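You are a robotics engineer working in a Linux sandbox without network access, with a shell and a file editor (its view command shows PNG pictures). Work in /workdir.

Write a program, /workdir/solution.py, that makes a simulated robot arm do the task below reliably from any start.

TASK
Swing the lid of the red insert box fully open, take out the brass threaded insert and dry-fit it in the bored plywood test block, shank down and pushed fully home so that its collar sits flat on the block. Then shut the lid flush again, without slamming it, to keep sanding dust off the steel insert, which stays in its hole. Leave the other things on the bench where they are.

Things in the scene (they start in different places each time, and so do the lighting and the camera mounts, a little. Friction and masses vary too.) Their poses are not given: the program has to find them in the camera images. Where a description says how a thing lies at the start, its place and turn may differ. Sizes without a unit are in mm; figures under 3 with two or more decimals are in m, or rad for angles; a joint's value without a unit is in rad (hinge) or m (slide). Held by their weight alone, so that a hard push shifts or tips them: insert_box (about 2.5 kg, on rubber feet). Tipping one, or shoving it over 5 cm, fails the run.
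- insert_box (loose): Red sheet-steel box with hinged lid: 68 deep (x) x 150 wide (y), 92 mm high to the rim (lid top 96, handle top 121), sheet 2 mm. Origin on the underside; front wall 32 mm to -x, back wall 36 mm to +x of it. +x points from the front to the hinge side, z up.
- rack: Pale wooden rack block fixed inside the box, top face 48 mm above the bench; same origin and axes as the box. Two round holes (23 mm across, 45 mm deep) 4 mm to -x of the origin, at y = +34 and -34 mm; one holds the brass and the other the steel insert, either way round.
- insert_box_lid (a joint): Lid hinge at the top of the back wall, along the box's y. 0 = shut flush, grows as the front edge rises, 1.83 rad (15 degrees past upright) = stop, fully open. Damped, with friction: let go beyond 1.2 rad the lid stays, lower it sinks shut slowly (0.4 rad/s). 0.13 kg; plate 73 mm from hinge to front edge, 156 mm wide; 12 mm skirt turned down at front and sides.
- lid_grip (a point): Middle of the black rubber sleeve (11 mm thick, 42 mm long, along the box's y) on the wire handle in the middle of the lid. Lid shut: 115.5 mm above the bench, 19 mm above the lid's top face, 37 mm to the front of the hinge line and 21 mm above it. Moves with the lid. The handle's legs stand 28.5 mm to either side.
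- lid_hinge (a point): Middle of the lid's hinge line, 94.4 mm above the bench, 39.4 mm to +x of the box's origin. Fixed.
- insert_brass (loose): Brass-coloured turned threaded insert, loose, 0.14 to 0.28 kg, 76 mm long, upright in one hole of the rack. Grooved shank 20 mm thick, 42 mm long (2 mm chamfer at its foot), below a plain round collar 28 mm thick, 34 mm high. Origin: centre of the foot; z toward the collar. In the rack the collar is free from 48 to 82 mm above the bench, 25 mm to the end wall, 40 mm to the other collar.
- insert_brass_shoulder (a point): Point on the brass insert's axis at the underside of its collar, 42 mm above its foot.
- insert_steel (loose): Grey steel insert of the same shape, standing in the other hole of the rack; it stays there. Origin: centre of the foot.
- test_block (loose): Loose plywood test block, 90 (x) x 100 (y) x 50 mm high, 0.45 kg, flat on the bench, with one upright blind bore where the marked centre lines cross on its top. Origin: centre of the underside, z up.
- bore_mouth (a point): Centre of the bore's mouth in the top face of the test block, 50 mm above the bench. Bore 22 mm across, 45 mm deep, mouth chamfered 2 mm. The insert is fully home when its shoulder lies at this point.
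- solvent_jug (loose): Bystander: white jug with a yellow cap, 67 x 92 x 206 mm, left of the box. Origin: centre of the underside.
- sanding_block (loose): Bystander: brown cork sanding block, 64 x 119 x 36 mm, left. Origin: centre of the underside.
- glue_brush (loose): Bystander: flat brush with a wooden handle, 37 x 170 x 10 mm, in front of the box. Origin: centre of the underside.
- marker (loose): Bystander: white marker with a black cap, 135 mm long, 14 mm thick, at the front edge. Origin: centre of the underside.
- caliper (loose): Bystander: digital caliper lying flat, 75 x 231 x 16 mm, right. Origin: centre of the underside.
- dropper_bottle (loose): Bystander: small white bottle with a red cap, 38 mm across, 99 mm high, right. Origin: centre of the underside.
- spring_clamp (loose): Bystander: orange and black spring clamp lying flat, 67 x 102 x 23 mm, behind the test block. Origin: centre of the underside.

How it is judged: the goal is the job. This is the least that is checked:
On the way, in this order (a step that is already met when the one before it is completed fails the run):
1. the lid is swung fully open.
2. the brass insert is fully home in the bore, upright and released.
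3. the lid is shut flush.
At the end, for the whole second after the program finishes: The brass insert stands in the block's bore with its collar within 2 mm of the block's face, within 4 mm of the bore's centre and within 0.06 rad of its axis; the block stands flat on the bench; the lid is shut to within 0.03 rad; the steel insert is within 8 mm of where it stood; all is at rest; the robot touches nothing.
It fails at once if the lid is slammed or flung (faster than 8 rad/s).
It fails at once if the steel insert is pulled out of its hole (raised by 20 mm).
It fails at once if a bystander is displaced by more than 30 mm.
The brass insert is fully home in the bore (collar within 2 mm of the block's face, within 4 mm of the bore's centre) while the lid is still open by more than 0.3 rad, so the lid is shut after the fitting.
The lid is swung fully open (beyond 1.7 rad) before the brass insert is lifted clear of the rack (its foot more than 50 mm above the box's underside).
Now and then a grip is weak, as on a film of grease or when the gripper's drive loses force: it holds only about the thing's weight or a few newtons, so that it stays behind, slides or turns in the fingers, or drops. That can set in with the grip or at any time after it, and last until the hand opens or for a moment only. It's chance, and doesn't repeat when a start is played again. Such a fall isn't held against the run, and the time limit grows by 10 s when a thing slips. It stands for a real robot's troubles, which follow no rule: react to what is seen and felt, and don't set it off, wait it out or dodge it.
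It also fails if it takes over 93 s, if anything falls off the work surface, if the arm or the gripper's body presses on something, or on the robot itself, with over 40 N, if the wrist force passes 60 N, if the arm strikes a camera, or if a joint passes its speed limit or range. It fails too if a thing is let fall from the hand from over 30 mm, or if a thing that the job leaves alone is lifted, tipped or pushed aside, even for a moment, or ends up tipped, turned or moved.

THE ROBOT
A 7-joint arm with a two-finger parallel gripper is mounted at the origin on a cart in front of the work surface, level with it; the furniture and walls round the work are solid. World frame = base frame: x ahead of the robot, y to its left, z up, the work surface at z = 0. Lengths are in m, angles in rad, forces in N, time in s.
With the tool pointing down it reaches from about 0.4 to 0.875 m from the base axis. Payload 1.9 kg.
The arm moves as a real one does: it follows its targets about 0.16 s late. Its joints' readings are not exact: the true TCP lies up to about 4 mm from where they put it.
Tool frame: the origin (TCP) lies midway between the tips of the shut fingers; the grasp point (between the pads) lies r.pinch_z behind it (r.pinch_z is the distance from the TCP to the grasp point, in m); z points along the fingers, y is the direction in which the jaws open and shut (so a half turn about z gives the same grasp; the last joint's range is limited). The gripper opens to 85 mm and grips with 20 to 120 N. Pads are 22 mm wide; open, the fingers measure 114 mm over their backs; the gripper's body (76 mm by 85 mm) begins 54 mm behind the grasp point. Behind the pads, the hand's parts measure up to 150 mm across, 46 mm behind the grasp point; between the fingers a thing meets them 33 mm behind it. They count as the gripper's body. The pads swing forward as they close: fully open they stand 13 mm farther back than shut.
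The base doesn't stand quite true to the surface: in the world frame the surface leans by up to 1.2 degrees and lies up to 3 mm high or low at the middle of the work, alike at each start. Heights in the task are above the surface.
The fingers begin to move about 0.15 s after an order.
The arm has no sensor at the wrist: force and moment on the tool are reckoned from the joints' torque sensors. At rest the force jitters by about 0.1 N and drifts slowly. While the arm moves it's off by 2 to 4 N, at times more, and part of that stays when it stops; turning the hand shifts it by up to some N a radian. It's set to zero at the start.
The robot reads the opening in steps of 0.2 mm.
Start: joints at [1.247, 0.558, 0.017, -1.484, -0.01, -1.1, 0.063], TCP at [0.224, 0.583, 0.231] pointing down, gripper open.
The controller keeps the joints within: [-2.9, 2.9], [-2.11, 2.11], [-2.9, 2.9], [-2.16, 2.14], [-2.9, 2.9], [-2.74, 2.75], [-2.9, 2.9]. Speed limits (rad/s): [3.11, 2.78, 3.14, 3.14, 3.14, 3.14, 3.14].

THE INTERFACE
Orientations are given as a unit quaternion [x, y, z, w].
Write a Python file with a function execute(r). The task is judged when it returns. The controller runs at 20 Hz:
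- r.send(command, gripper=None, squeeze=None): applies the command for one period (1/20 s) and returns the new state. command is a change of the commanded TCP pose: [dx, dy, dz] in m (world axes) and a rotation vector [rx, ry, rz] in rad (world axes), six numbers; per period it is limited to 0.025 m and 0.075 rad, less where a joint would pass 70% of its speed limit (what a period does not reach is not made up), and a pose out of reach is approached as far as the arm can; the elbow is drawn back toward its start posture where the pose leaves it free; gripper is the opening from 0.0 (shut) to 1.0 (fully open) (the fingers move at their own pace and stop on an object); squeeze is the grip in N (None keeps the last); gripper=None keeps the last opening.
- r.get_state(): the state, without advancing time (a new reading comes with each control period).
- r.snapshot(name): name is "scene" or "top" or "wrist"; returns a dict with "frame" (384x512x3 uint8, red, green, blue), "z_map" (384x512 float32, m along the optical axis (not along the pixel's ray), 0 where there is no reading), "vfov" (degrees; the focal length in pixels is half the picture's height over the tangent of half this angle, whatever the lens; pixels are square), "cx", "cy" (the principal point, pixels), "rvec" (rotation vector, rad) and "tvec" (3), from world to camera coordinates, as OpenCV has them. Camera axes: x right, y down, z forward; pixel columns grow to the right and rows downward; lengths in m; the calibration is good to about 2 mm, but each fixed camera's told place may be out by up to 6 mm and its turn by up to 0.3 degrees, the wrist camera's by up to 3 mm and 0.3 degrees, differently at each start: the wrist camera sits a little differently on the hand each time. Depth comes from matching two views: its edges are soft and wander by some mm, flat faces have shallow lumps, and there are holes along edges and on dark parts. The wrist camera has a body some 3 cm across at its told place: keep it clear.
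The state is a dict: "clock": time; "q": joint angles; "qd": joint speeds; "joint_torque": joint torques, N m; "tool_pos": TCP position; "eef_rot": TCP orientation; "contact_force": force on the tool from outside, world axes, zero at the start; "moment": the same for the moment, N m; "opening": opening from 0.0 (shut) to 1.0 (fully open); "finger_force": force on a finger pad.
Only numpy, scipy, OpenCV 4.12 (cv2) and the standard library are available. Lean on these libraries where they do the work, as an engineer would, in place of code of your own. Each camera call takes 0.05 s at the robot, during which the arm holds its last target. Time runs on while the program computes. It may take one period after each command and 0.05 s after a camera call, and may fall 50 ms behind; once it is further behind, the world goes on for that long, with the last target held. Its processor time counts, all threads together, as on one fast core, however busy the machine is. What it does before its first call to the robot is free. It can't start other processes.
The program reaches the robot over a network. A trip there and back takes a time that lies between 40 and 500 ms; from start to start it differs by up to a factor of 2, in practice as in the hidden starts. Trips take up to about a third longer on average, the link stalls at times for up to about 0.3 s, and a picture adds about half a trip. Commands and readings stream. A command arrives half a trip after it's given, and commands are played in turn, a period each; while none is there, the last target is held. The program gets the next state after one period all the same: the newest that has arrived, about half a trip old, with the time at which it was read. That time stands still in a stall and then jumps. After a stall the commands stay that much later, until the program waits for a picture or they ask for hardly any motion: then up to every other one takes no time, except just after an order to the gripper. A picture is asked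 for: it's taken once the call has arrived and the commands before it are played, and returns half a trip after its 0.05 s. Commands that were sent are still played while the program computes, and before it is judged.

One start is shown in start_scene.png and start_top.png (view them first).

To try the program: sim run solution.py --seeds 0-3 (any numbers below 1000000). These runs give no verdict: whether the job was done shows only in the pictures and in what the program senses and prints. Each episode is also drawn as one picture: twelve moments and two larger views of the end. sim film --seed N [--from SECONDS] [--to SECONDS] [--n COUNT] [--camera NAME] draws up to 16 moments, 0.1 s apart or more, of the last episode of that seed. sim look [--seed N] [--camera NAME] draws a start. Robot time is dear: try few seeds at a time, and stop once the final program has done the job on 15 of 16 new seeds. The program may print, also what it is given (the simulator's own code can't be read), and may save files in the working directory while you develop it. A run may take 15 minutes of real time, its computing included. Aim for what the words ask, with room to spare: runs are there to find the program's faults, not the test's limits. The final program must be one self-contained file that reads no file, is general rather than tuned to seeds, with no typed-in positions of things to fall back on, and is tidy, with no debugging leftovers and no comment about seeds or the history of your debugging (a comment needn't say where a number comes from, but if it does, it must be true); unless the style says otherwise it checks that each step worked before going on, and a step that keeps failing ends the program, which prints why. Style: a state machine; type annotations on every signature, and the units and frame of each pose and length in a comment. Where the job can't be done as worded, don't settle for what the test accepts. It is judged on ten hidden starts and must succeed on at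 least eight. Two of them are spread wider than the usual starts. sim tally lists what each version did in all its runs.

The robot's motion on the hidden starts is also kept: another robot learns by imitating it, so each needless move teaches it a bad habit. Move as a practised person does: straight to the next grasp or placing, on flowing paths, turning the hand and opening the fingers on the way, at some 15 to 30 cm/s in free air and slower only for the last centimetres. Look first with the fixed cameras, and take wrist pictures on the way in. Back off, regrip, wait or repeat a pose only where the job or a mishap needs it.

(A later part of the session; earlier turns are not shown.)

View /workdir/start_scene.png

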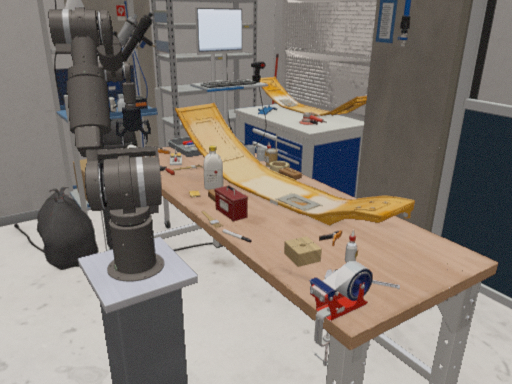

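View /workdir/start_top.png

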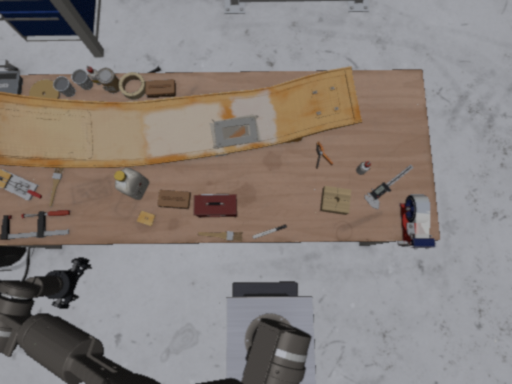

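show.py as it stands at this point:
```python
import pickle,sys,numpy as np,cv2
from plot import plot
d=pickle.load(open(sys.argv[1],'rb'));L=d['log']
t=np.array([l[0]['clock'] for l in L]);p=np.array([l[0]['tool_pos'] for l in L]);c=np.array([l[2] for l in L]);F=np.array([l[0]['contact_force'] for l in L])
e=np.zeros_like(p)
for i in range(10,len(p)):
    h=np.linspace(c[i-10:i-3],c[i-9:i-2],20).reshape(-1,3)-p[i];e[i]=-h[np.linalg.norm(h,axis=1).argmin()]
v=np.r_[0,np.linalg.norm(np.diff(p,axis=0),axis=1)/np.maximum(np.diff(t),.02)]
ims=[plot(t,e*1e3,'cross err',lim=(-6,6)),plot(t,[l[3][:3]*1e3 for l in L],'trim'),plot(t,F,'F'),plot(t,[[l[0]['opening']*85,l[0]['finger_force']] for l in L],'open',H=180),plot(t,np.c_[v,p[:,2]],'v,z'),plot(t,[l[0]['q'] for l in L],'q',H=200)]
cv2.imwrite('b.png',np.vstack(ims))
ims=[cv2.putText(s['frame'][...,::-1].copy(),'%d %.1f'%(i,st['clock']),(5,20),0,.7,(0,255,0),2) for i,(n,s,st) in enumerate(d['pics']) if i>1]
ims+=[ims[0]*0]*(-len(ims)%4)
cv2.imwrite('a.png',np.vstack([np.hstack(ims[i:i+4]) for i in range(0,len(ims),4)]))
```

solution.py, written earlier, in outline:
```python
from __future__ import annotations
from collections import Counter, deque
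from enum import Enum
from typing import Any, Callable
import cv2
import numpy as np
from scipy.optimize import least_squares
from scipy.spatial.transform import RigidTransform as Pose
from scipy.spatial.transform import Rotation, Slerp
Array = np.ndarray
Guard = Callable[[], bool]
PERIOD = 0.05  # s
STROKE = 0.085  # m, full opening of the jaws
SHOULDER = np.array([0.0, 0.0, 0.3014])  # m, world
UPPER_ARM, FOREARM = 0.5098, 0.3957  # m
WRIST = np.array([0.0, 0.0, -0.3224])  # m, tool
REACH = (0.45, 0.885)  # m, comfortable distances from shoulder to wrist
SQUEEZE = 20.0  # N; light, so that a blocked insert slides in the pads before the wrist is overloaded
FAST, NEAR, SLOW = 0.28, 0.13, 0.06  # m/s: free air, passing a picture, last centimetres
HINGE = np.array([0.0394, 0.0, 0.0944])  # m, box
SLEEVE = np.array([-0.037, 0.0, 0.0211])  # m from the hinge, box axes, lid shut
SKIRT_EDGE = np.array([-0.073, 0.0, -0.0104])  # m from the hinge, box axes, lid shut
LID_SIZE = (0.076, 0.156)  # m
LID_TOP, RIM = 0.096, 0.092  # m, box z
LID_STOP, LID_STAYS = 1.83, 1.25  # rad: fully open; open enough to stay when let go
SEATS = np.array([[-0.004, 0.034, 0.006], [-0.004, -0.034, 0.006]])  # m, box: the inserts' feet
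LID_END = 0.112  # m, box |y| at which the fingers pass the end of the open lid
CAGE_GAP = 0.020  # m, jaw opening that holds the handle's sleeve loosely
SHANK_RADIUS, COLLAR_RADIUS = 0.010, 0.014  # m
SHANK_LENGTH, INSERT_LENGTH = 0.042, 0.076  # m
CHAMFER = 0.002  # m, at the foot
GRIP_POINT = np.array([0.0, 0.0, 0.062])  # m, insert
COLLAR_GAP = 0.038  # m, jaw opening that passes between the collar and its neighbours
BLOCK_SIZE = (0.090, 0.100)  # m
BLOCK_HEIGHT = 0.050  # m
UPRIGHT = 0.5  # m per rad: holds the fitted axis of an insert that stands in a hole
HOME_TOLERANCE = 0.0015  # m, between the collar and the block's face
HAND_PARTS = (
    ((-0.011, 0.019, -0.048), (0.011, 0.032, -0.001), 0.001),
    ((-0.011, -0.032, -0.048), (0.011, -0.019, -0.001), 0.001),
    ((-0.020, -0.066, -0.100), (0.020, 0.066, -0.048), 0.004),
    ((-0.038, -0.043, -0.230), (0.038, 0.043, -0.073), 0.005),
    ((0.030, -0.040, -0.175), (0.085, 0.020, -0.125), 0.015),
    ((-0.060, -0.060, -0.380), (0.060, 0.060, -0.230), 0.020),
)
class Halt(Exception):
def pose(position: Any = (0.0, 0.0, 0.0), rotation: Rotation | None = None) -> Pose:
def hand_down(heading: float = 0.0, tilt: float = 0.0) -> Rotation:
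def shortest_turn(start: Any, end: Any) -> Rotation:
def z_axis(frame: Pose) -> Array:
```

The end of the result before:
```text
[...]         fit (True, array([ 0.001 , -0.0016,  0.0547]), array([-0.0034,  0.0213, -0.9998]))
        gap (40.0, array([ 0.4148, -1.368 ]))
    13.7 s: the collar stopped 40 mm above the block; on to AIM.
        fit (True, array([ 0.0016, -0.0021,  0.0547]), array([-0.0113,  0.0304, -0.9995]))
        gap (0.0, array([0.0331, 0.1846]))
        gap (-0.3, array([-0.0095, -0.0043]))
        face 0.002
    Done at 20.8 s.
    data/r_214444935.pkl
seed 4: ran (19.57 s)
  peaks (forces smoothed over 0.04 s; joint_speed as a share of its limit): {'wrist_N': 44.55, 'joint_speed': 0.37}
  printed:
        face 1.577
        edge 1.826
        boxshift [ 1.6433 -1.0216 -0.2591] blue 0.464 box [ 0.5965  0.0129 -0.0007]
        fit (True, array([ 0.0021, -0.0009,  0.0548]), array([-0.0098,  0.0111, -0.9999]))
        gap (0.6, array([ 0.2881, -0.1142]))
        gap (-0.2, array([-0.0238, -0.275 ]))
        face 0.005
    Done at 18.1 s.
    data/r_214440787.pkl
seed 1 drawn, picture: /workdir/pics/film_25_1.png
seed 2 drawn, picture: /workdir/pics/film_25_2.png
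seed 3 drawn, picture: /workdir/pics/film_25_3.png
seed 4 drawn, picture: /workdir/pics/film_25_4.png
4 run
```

```bash
cd /workdir; python3 show.py data/r_214442177.pkl; cp b.png c.png; python3 show.py data/r_214444935.pkl
```

View /workdir/a.png

View /workdir/b.png

View /workdir/c.png

View /workdir/pics/film_25_2.png

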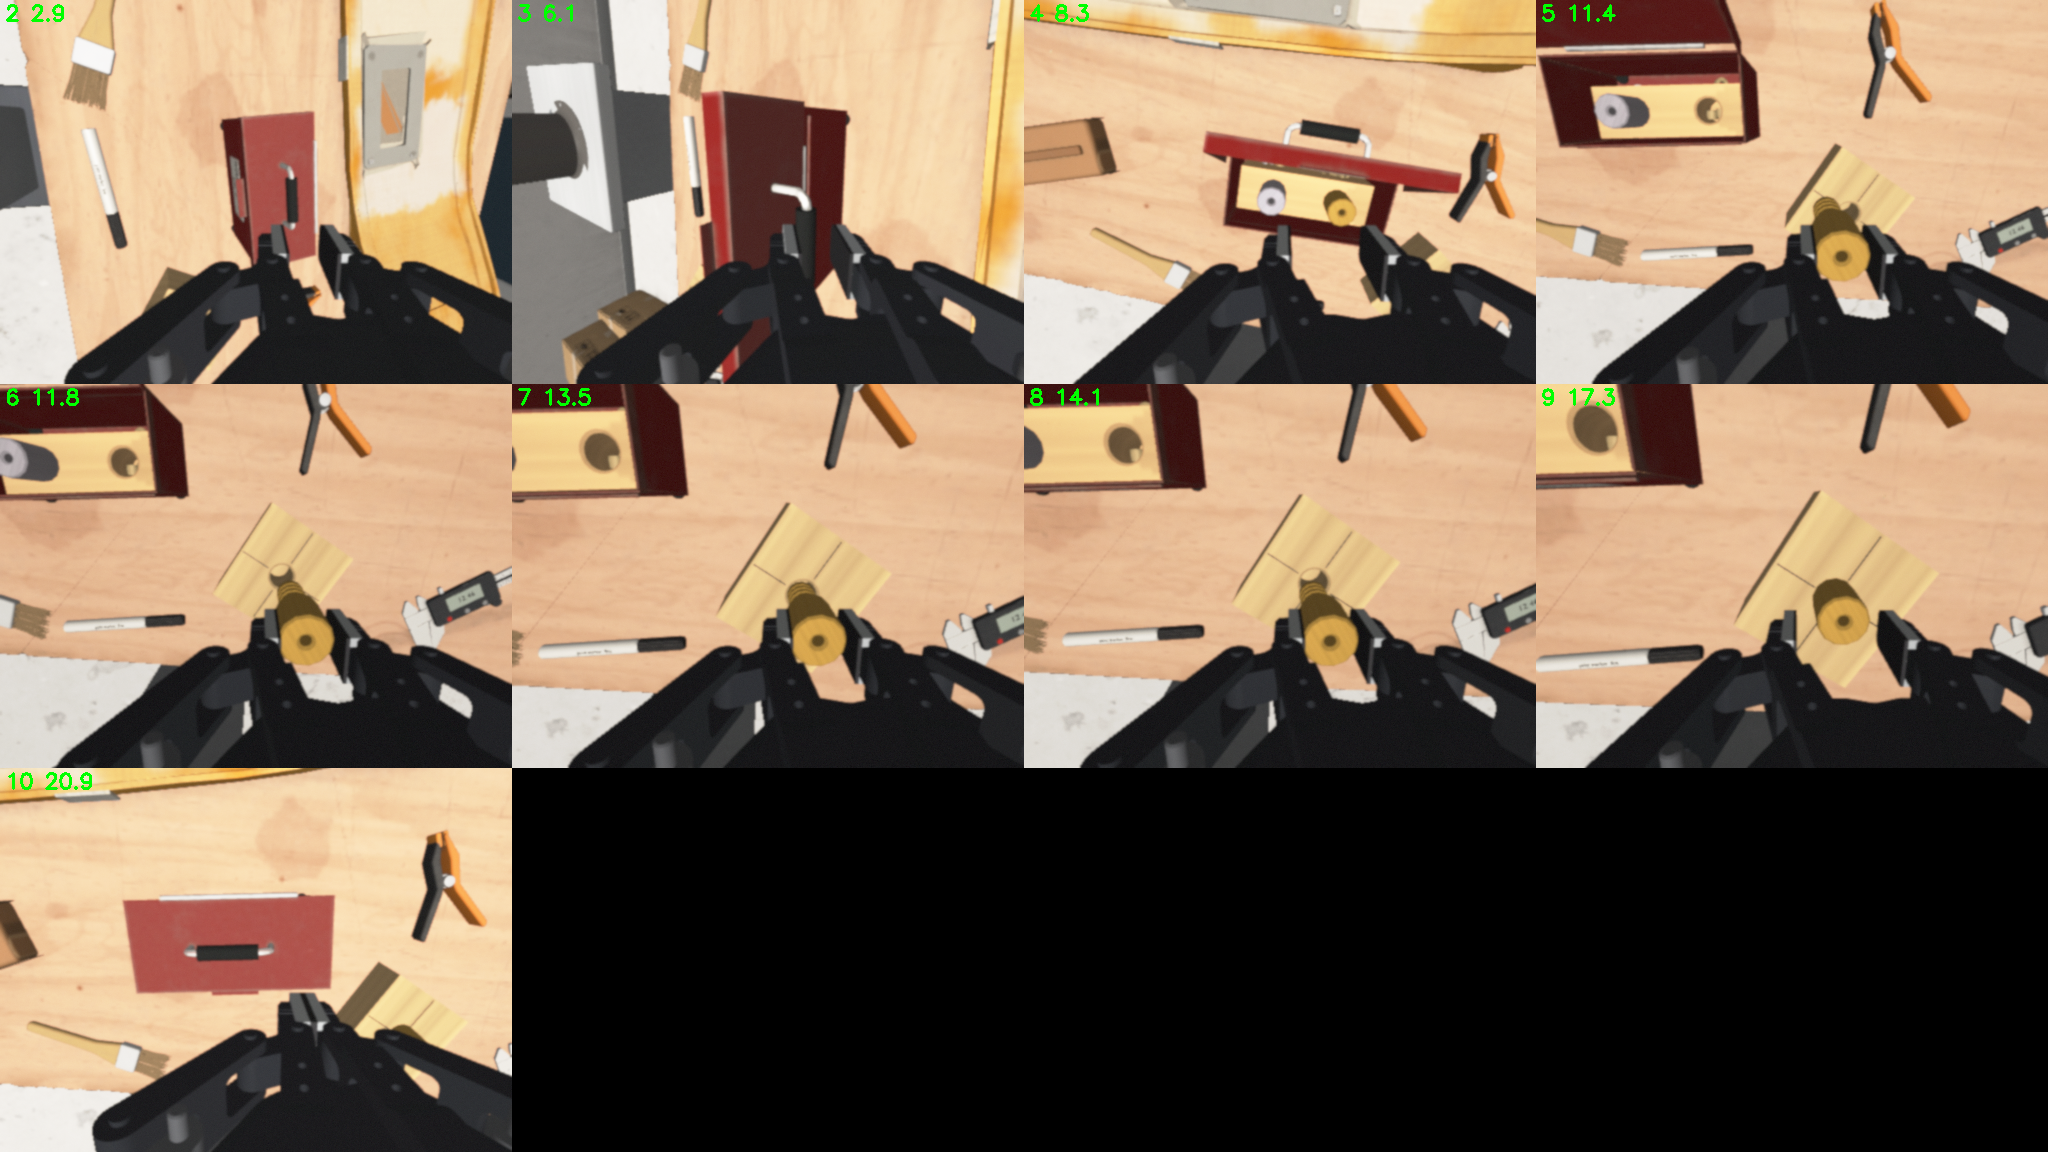

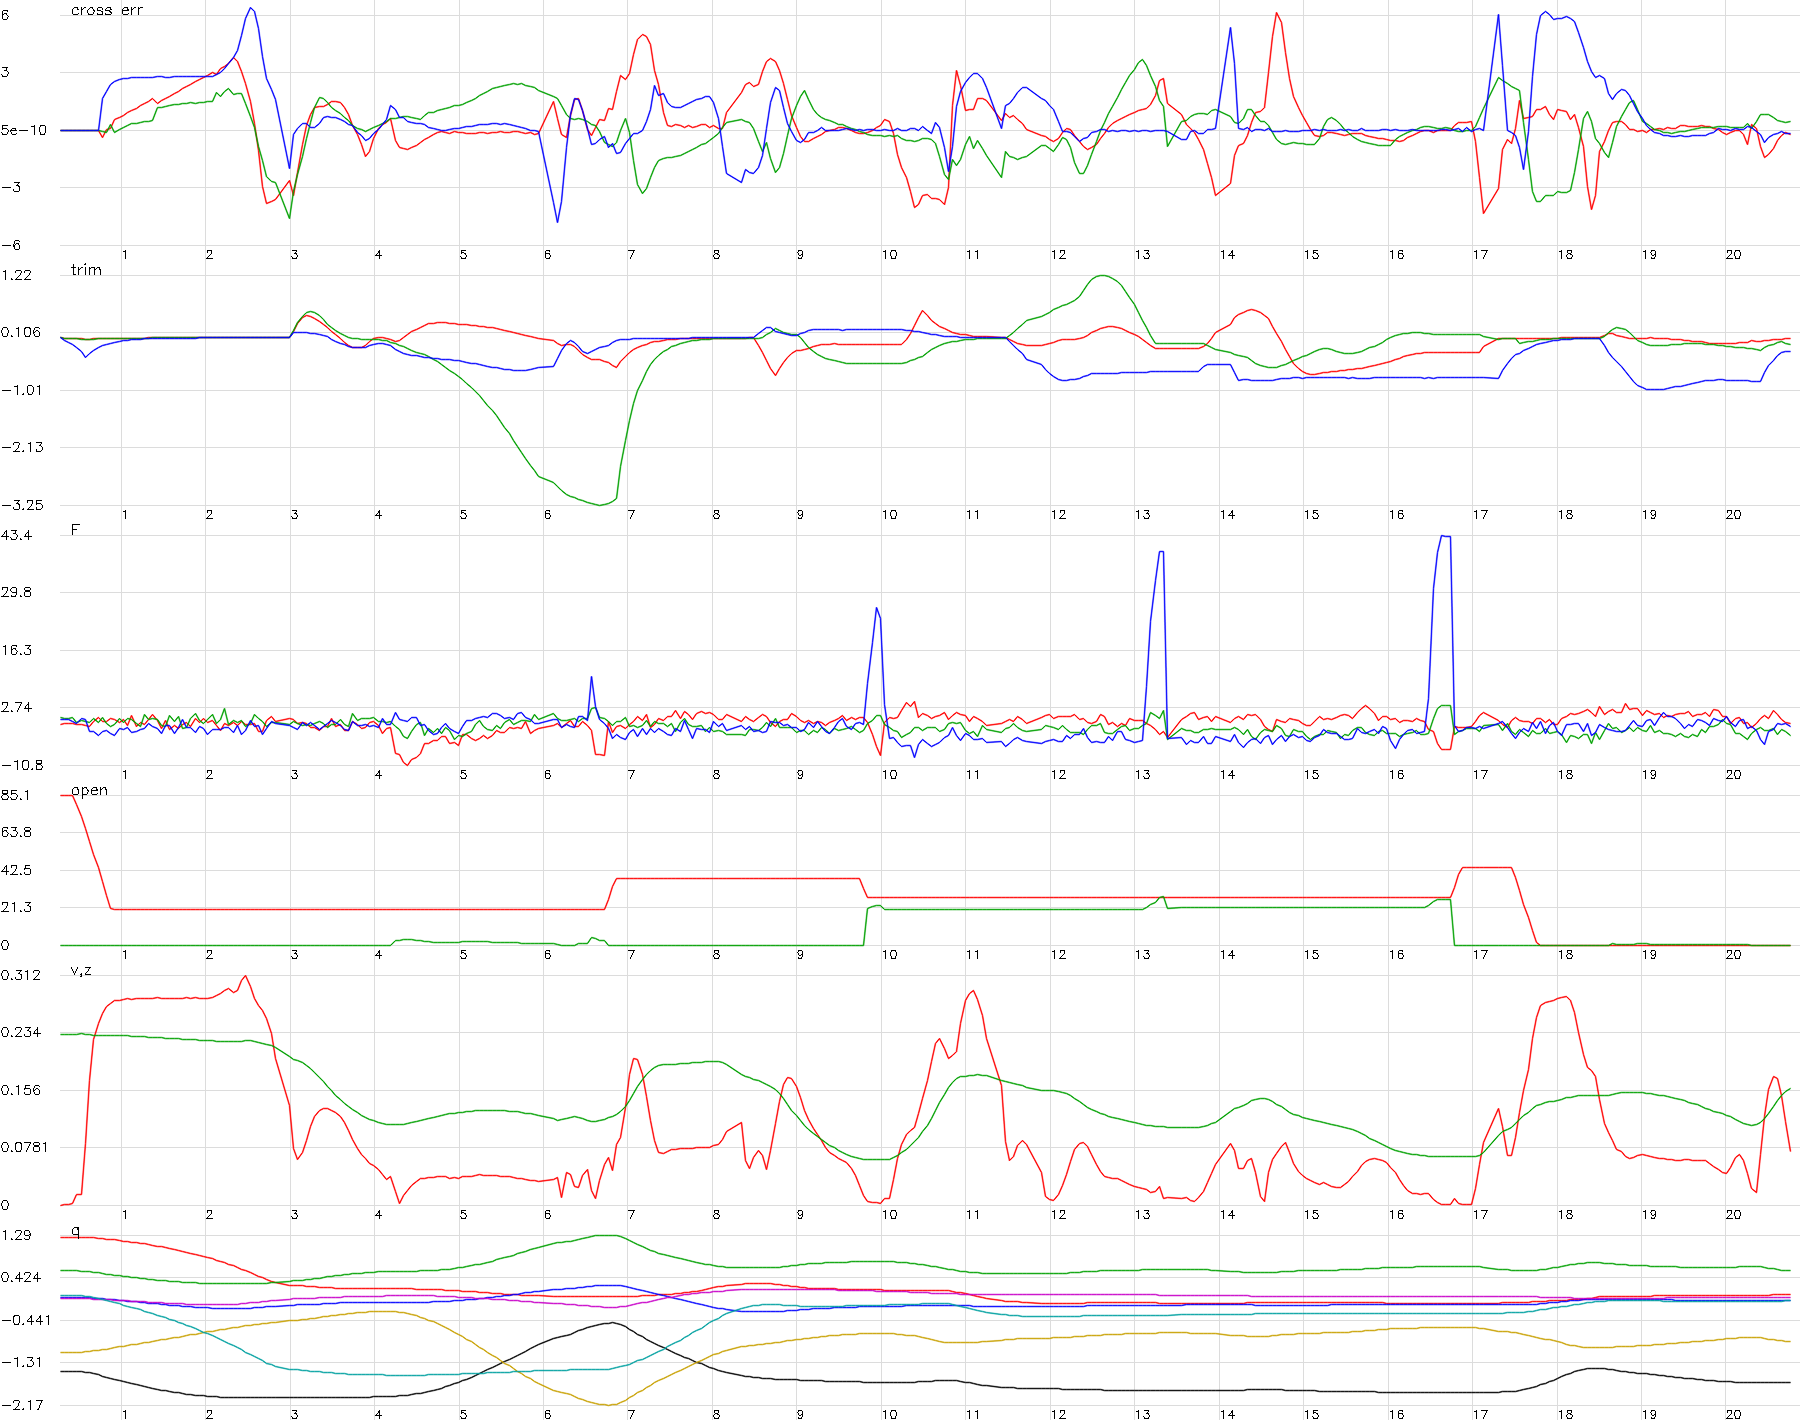

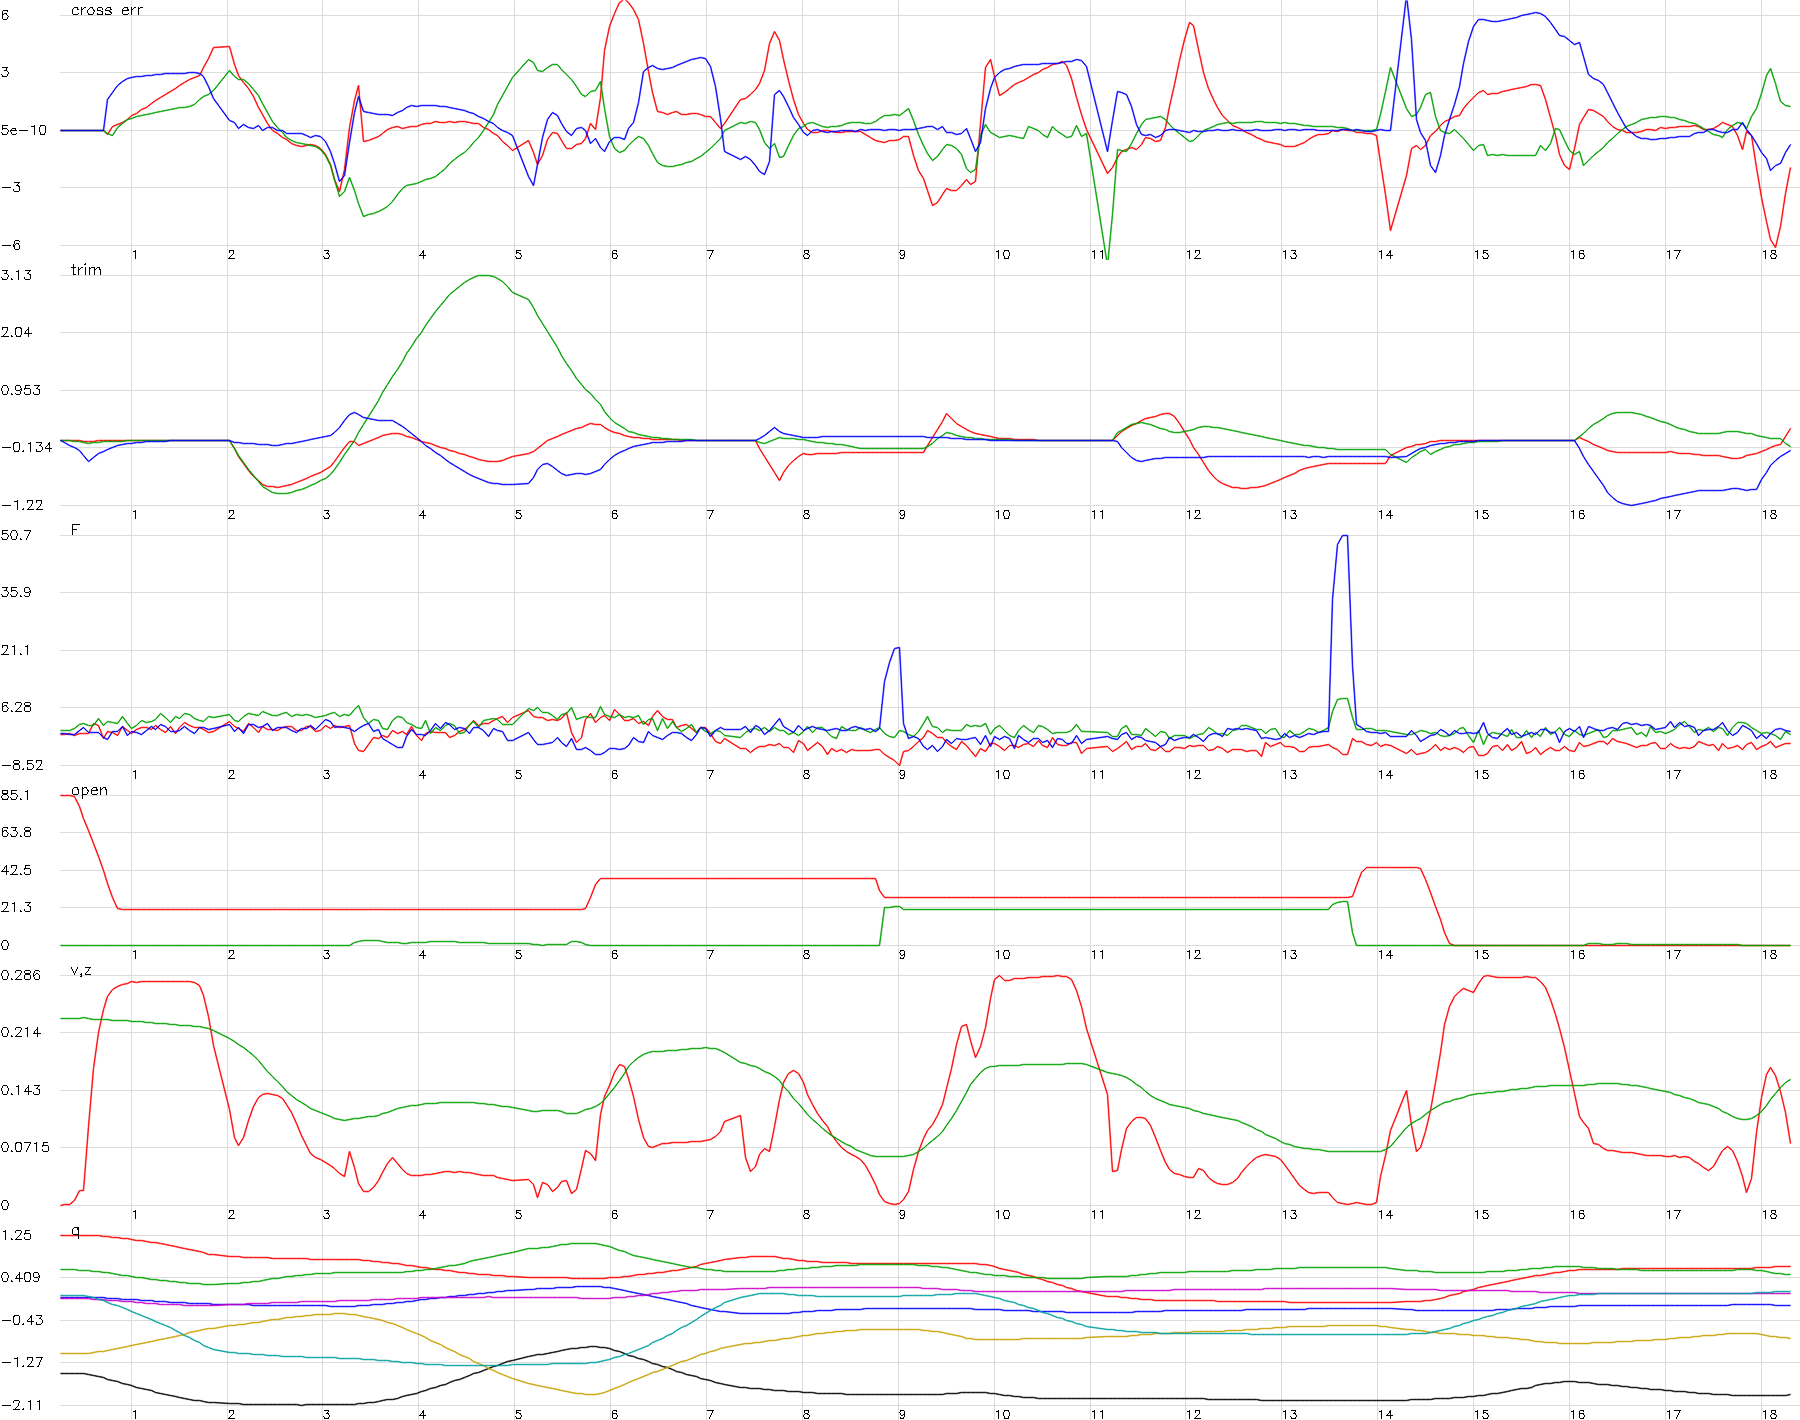

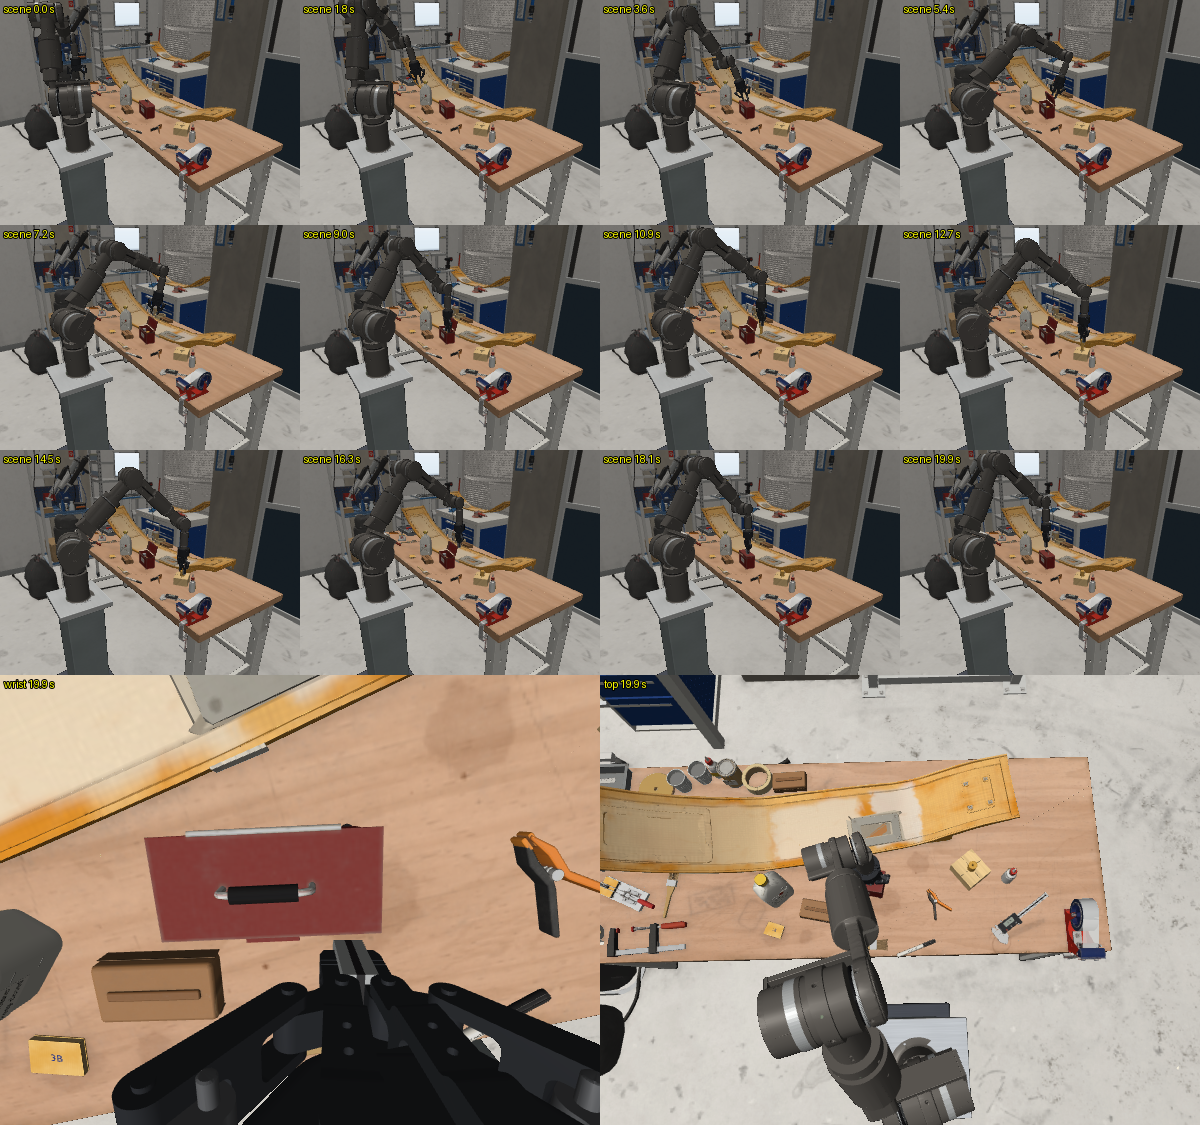

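```bash
cd /workdir; cat > lib.py <<'E'
import pickle,time,glob
from solution import *
import solution as S
np.set_printoptions(precision=4, suppress=True, linewidth=170)
tc=lambda st:pose(st['tool_pos'],Rotation.from_quat(st['eef_rot']))
def load(f):
    d=pickle.load(open(f,'rb'));P=d['pics']
    class Rb:
        def get_state(s):return P[0][2]
        def snapshot(s,n):return P[0 if n=='top' else 1][1]
    j=Job(Rb());j.survey();return j,[View(p[1],j.mount_error) for p in P],d
E
cat > t5.py <<'E'
from lib import *
gs=S.grid_search
def g2(*a):
    r=gs(*a);print('   grid',r);return r
S.grid_search=g2
rows=[]
for f in ['214444935','214442177','214452757','214440787','214386949']:
    j,V,d=load('data/r_%s.pkl'%f);v=V[5];T=j.tool_at(v);br=brass_pixels(v,.467)
    b=locate_shut_box(V[2],j.box);print(f,'box corr',b.translation-j.box.translation)
    x=track_insert(v,br,T*pose([0,0,.054],hand_down()),.012);k=locate_bore(v,j.bore);print(x is None,None if k is None else k.translation-j.bore.translation)
    rows.append(np.vstack([cv2.resize(x[100:300,180:400],None,fx=1.7,fy=1.7) for x in(v.rgb[...,::-1],np.dstack([br*255]*3).astype('u1'),cv2.applyColorMap(np.clip((v.tints()[1]-.3)*255/.4,0,255).astype('u1'),cv2.COLORMAP_TURBO),V[4].rgb[...,::-1],cv2.applyColorMap(np.clip((V[4].tints()[1]-.3)*255/.4,0,255).astype('u1'),cv2.COLORMAP_TURBO))]))
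cv2.imwrite('a.png',np.hstack(rows))
E
python3 t5.py
```

View /workdir/a.png

```text
   grid (array([ 0.    ,  0.0023, -0.0005]), 7.4697651863098145)
214444935 box corr [0.0001 0.0079 0.0003]
   grid (array([ 0.0065, -0.0003, -0.07  ]), 0.035143088549375534)
False None
   grid (array([-0.0015,  0.0003,  0.0005]), 6.902699947357178)
214442177 box corr [ 0.0066 -0.0073 -0.0007]
   grid (array([0.0088, 0.0055, 0.    ]), 0.05626559257507324)
False [ 0.0086 -0.0058  0.0026]
   grid (array([-0.0023,  0.0025,  0.001 ]), 6.180479049682617)
214452757 box corr [-0.0047  0.0045 -0.011 ]
   grid (array([ 0.    , -0.0039,  0.04  ]), 0.09326530992984772)
False [ 0.0022 -0.0033 -0.0099]
   grid (array([0.0005, 0.0023, 0.0033]), 7.401182651519775)
214440787 box corr [ 0.0063 -0.0016  0.0008]
   grid (array([ 0.0068, -0.0058,  0.02  ]), 0.04628037288784981)
False [ 0.0079 -0.0044  0.0006]
   grid (array([-0.0018,  0.0033, -0.0003]), 6.324428081512451)
214386949 box corr [-0.0025  0.0051 -0.0036]
   grid (array([ 0.0029,  0.0016, -0.05  ]), 0.11490269750356674)
False [ 0.0029  0.0015 -0.0035]
```

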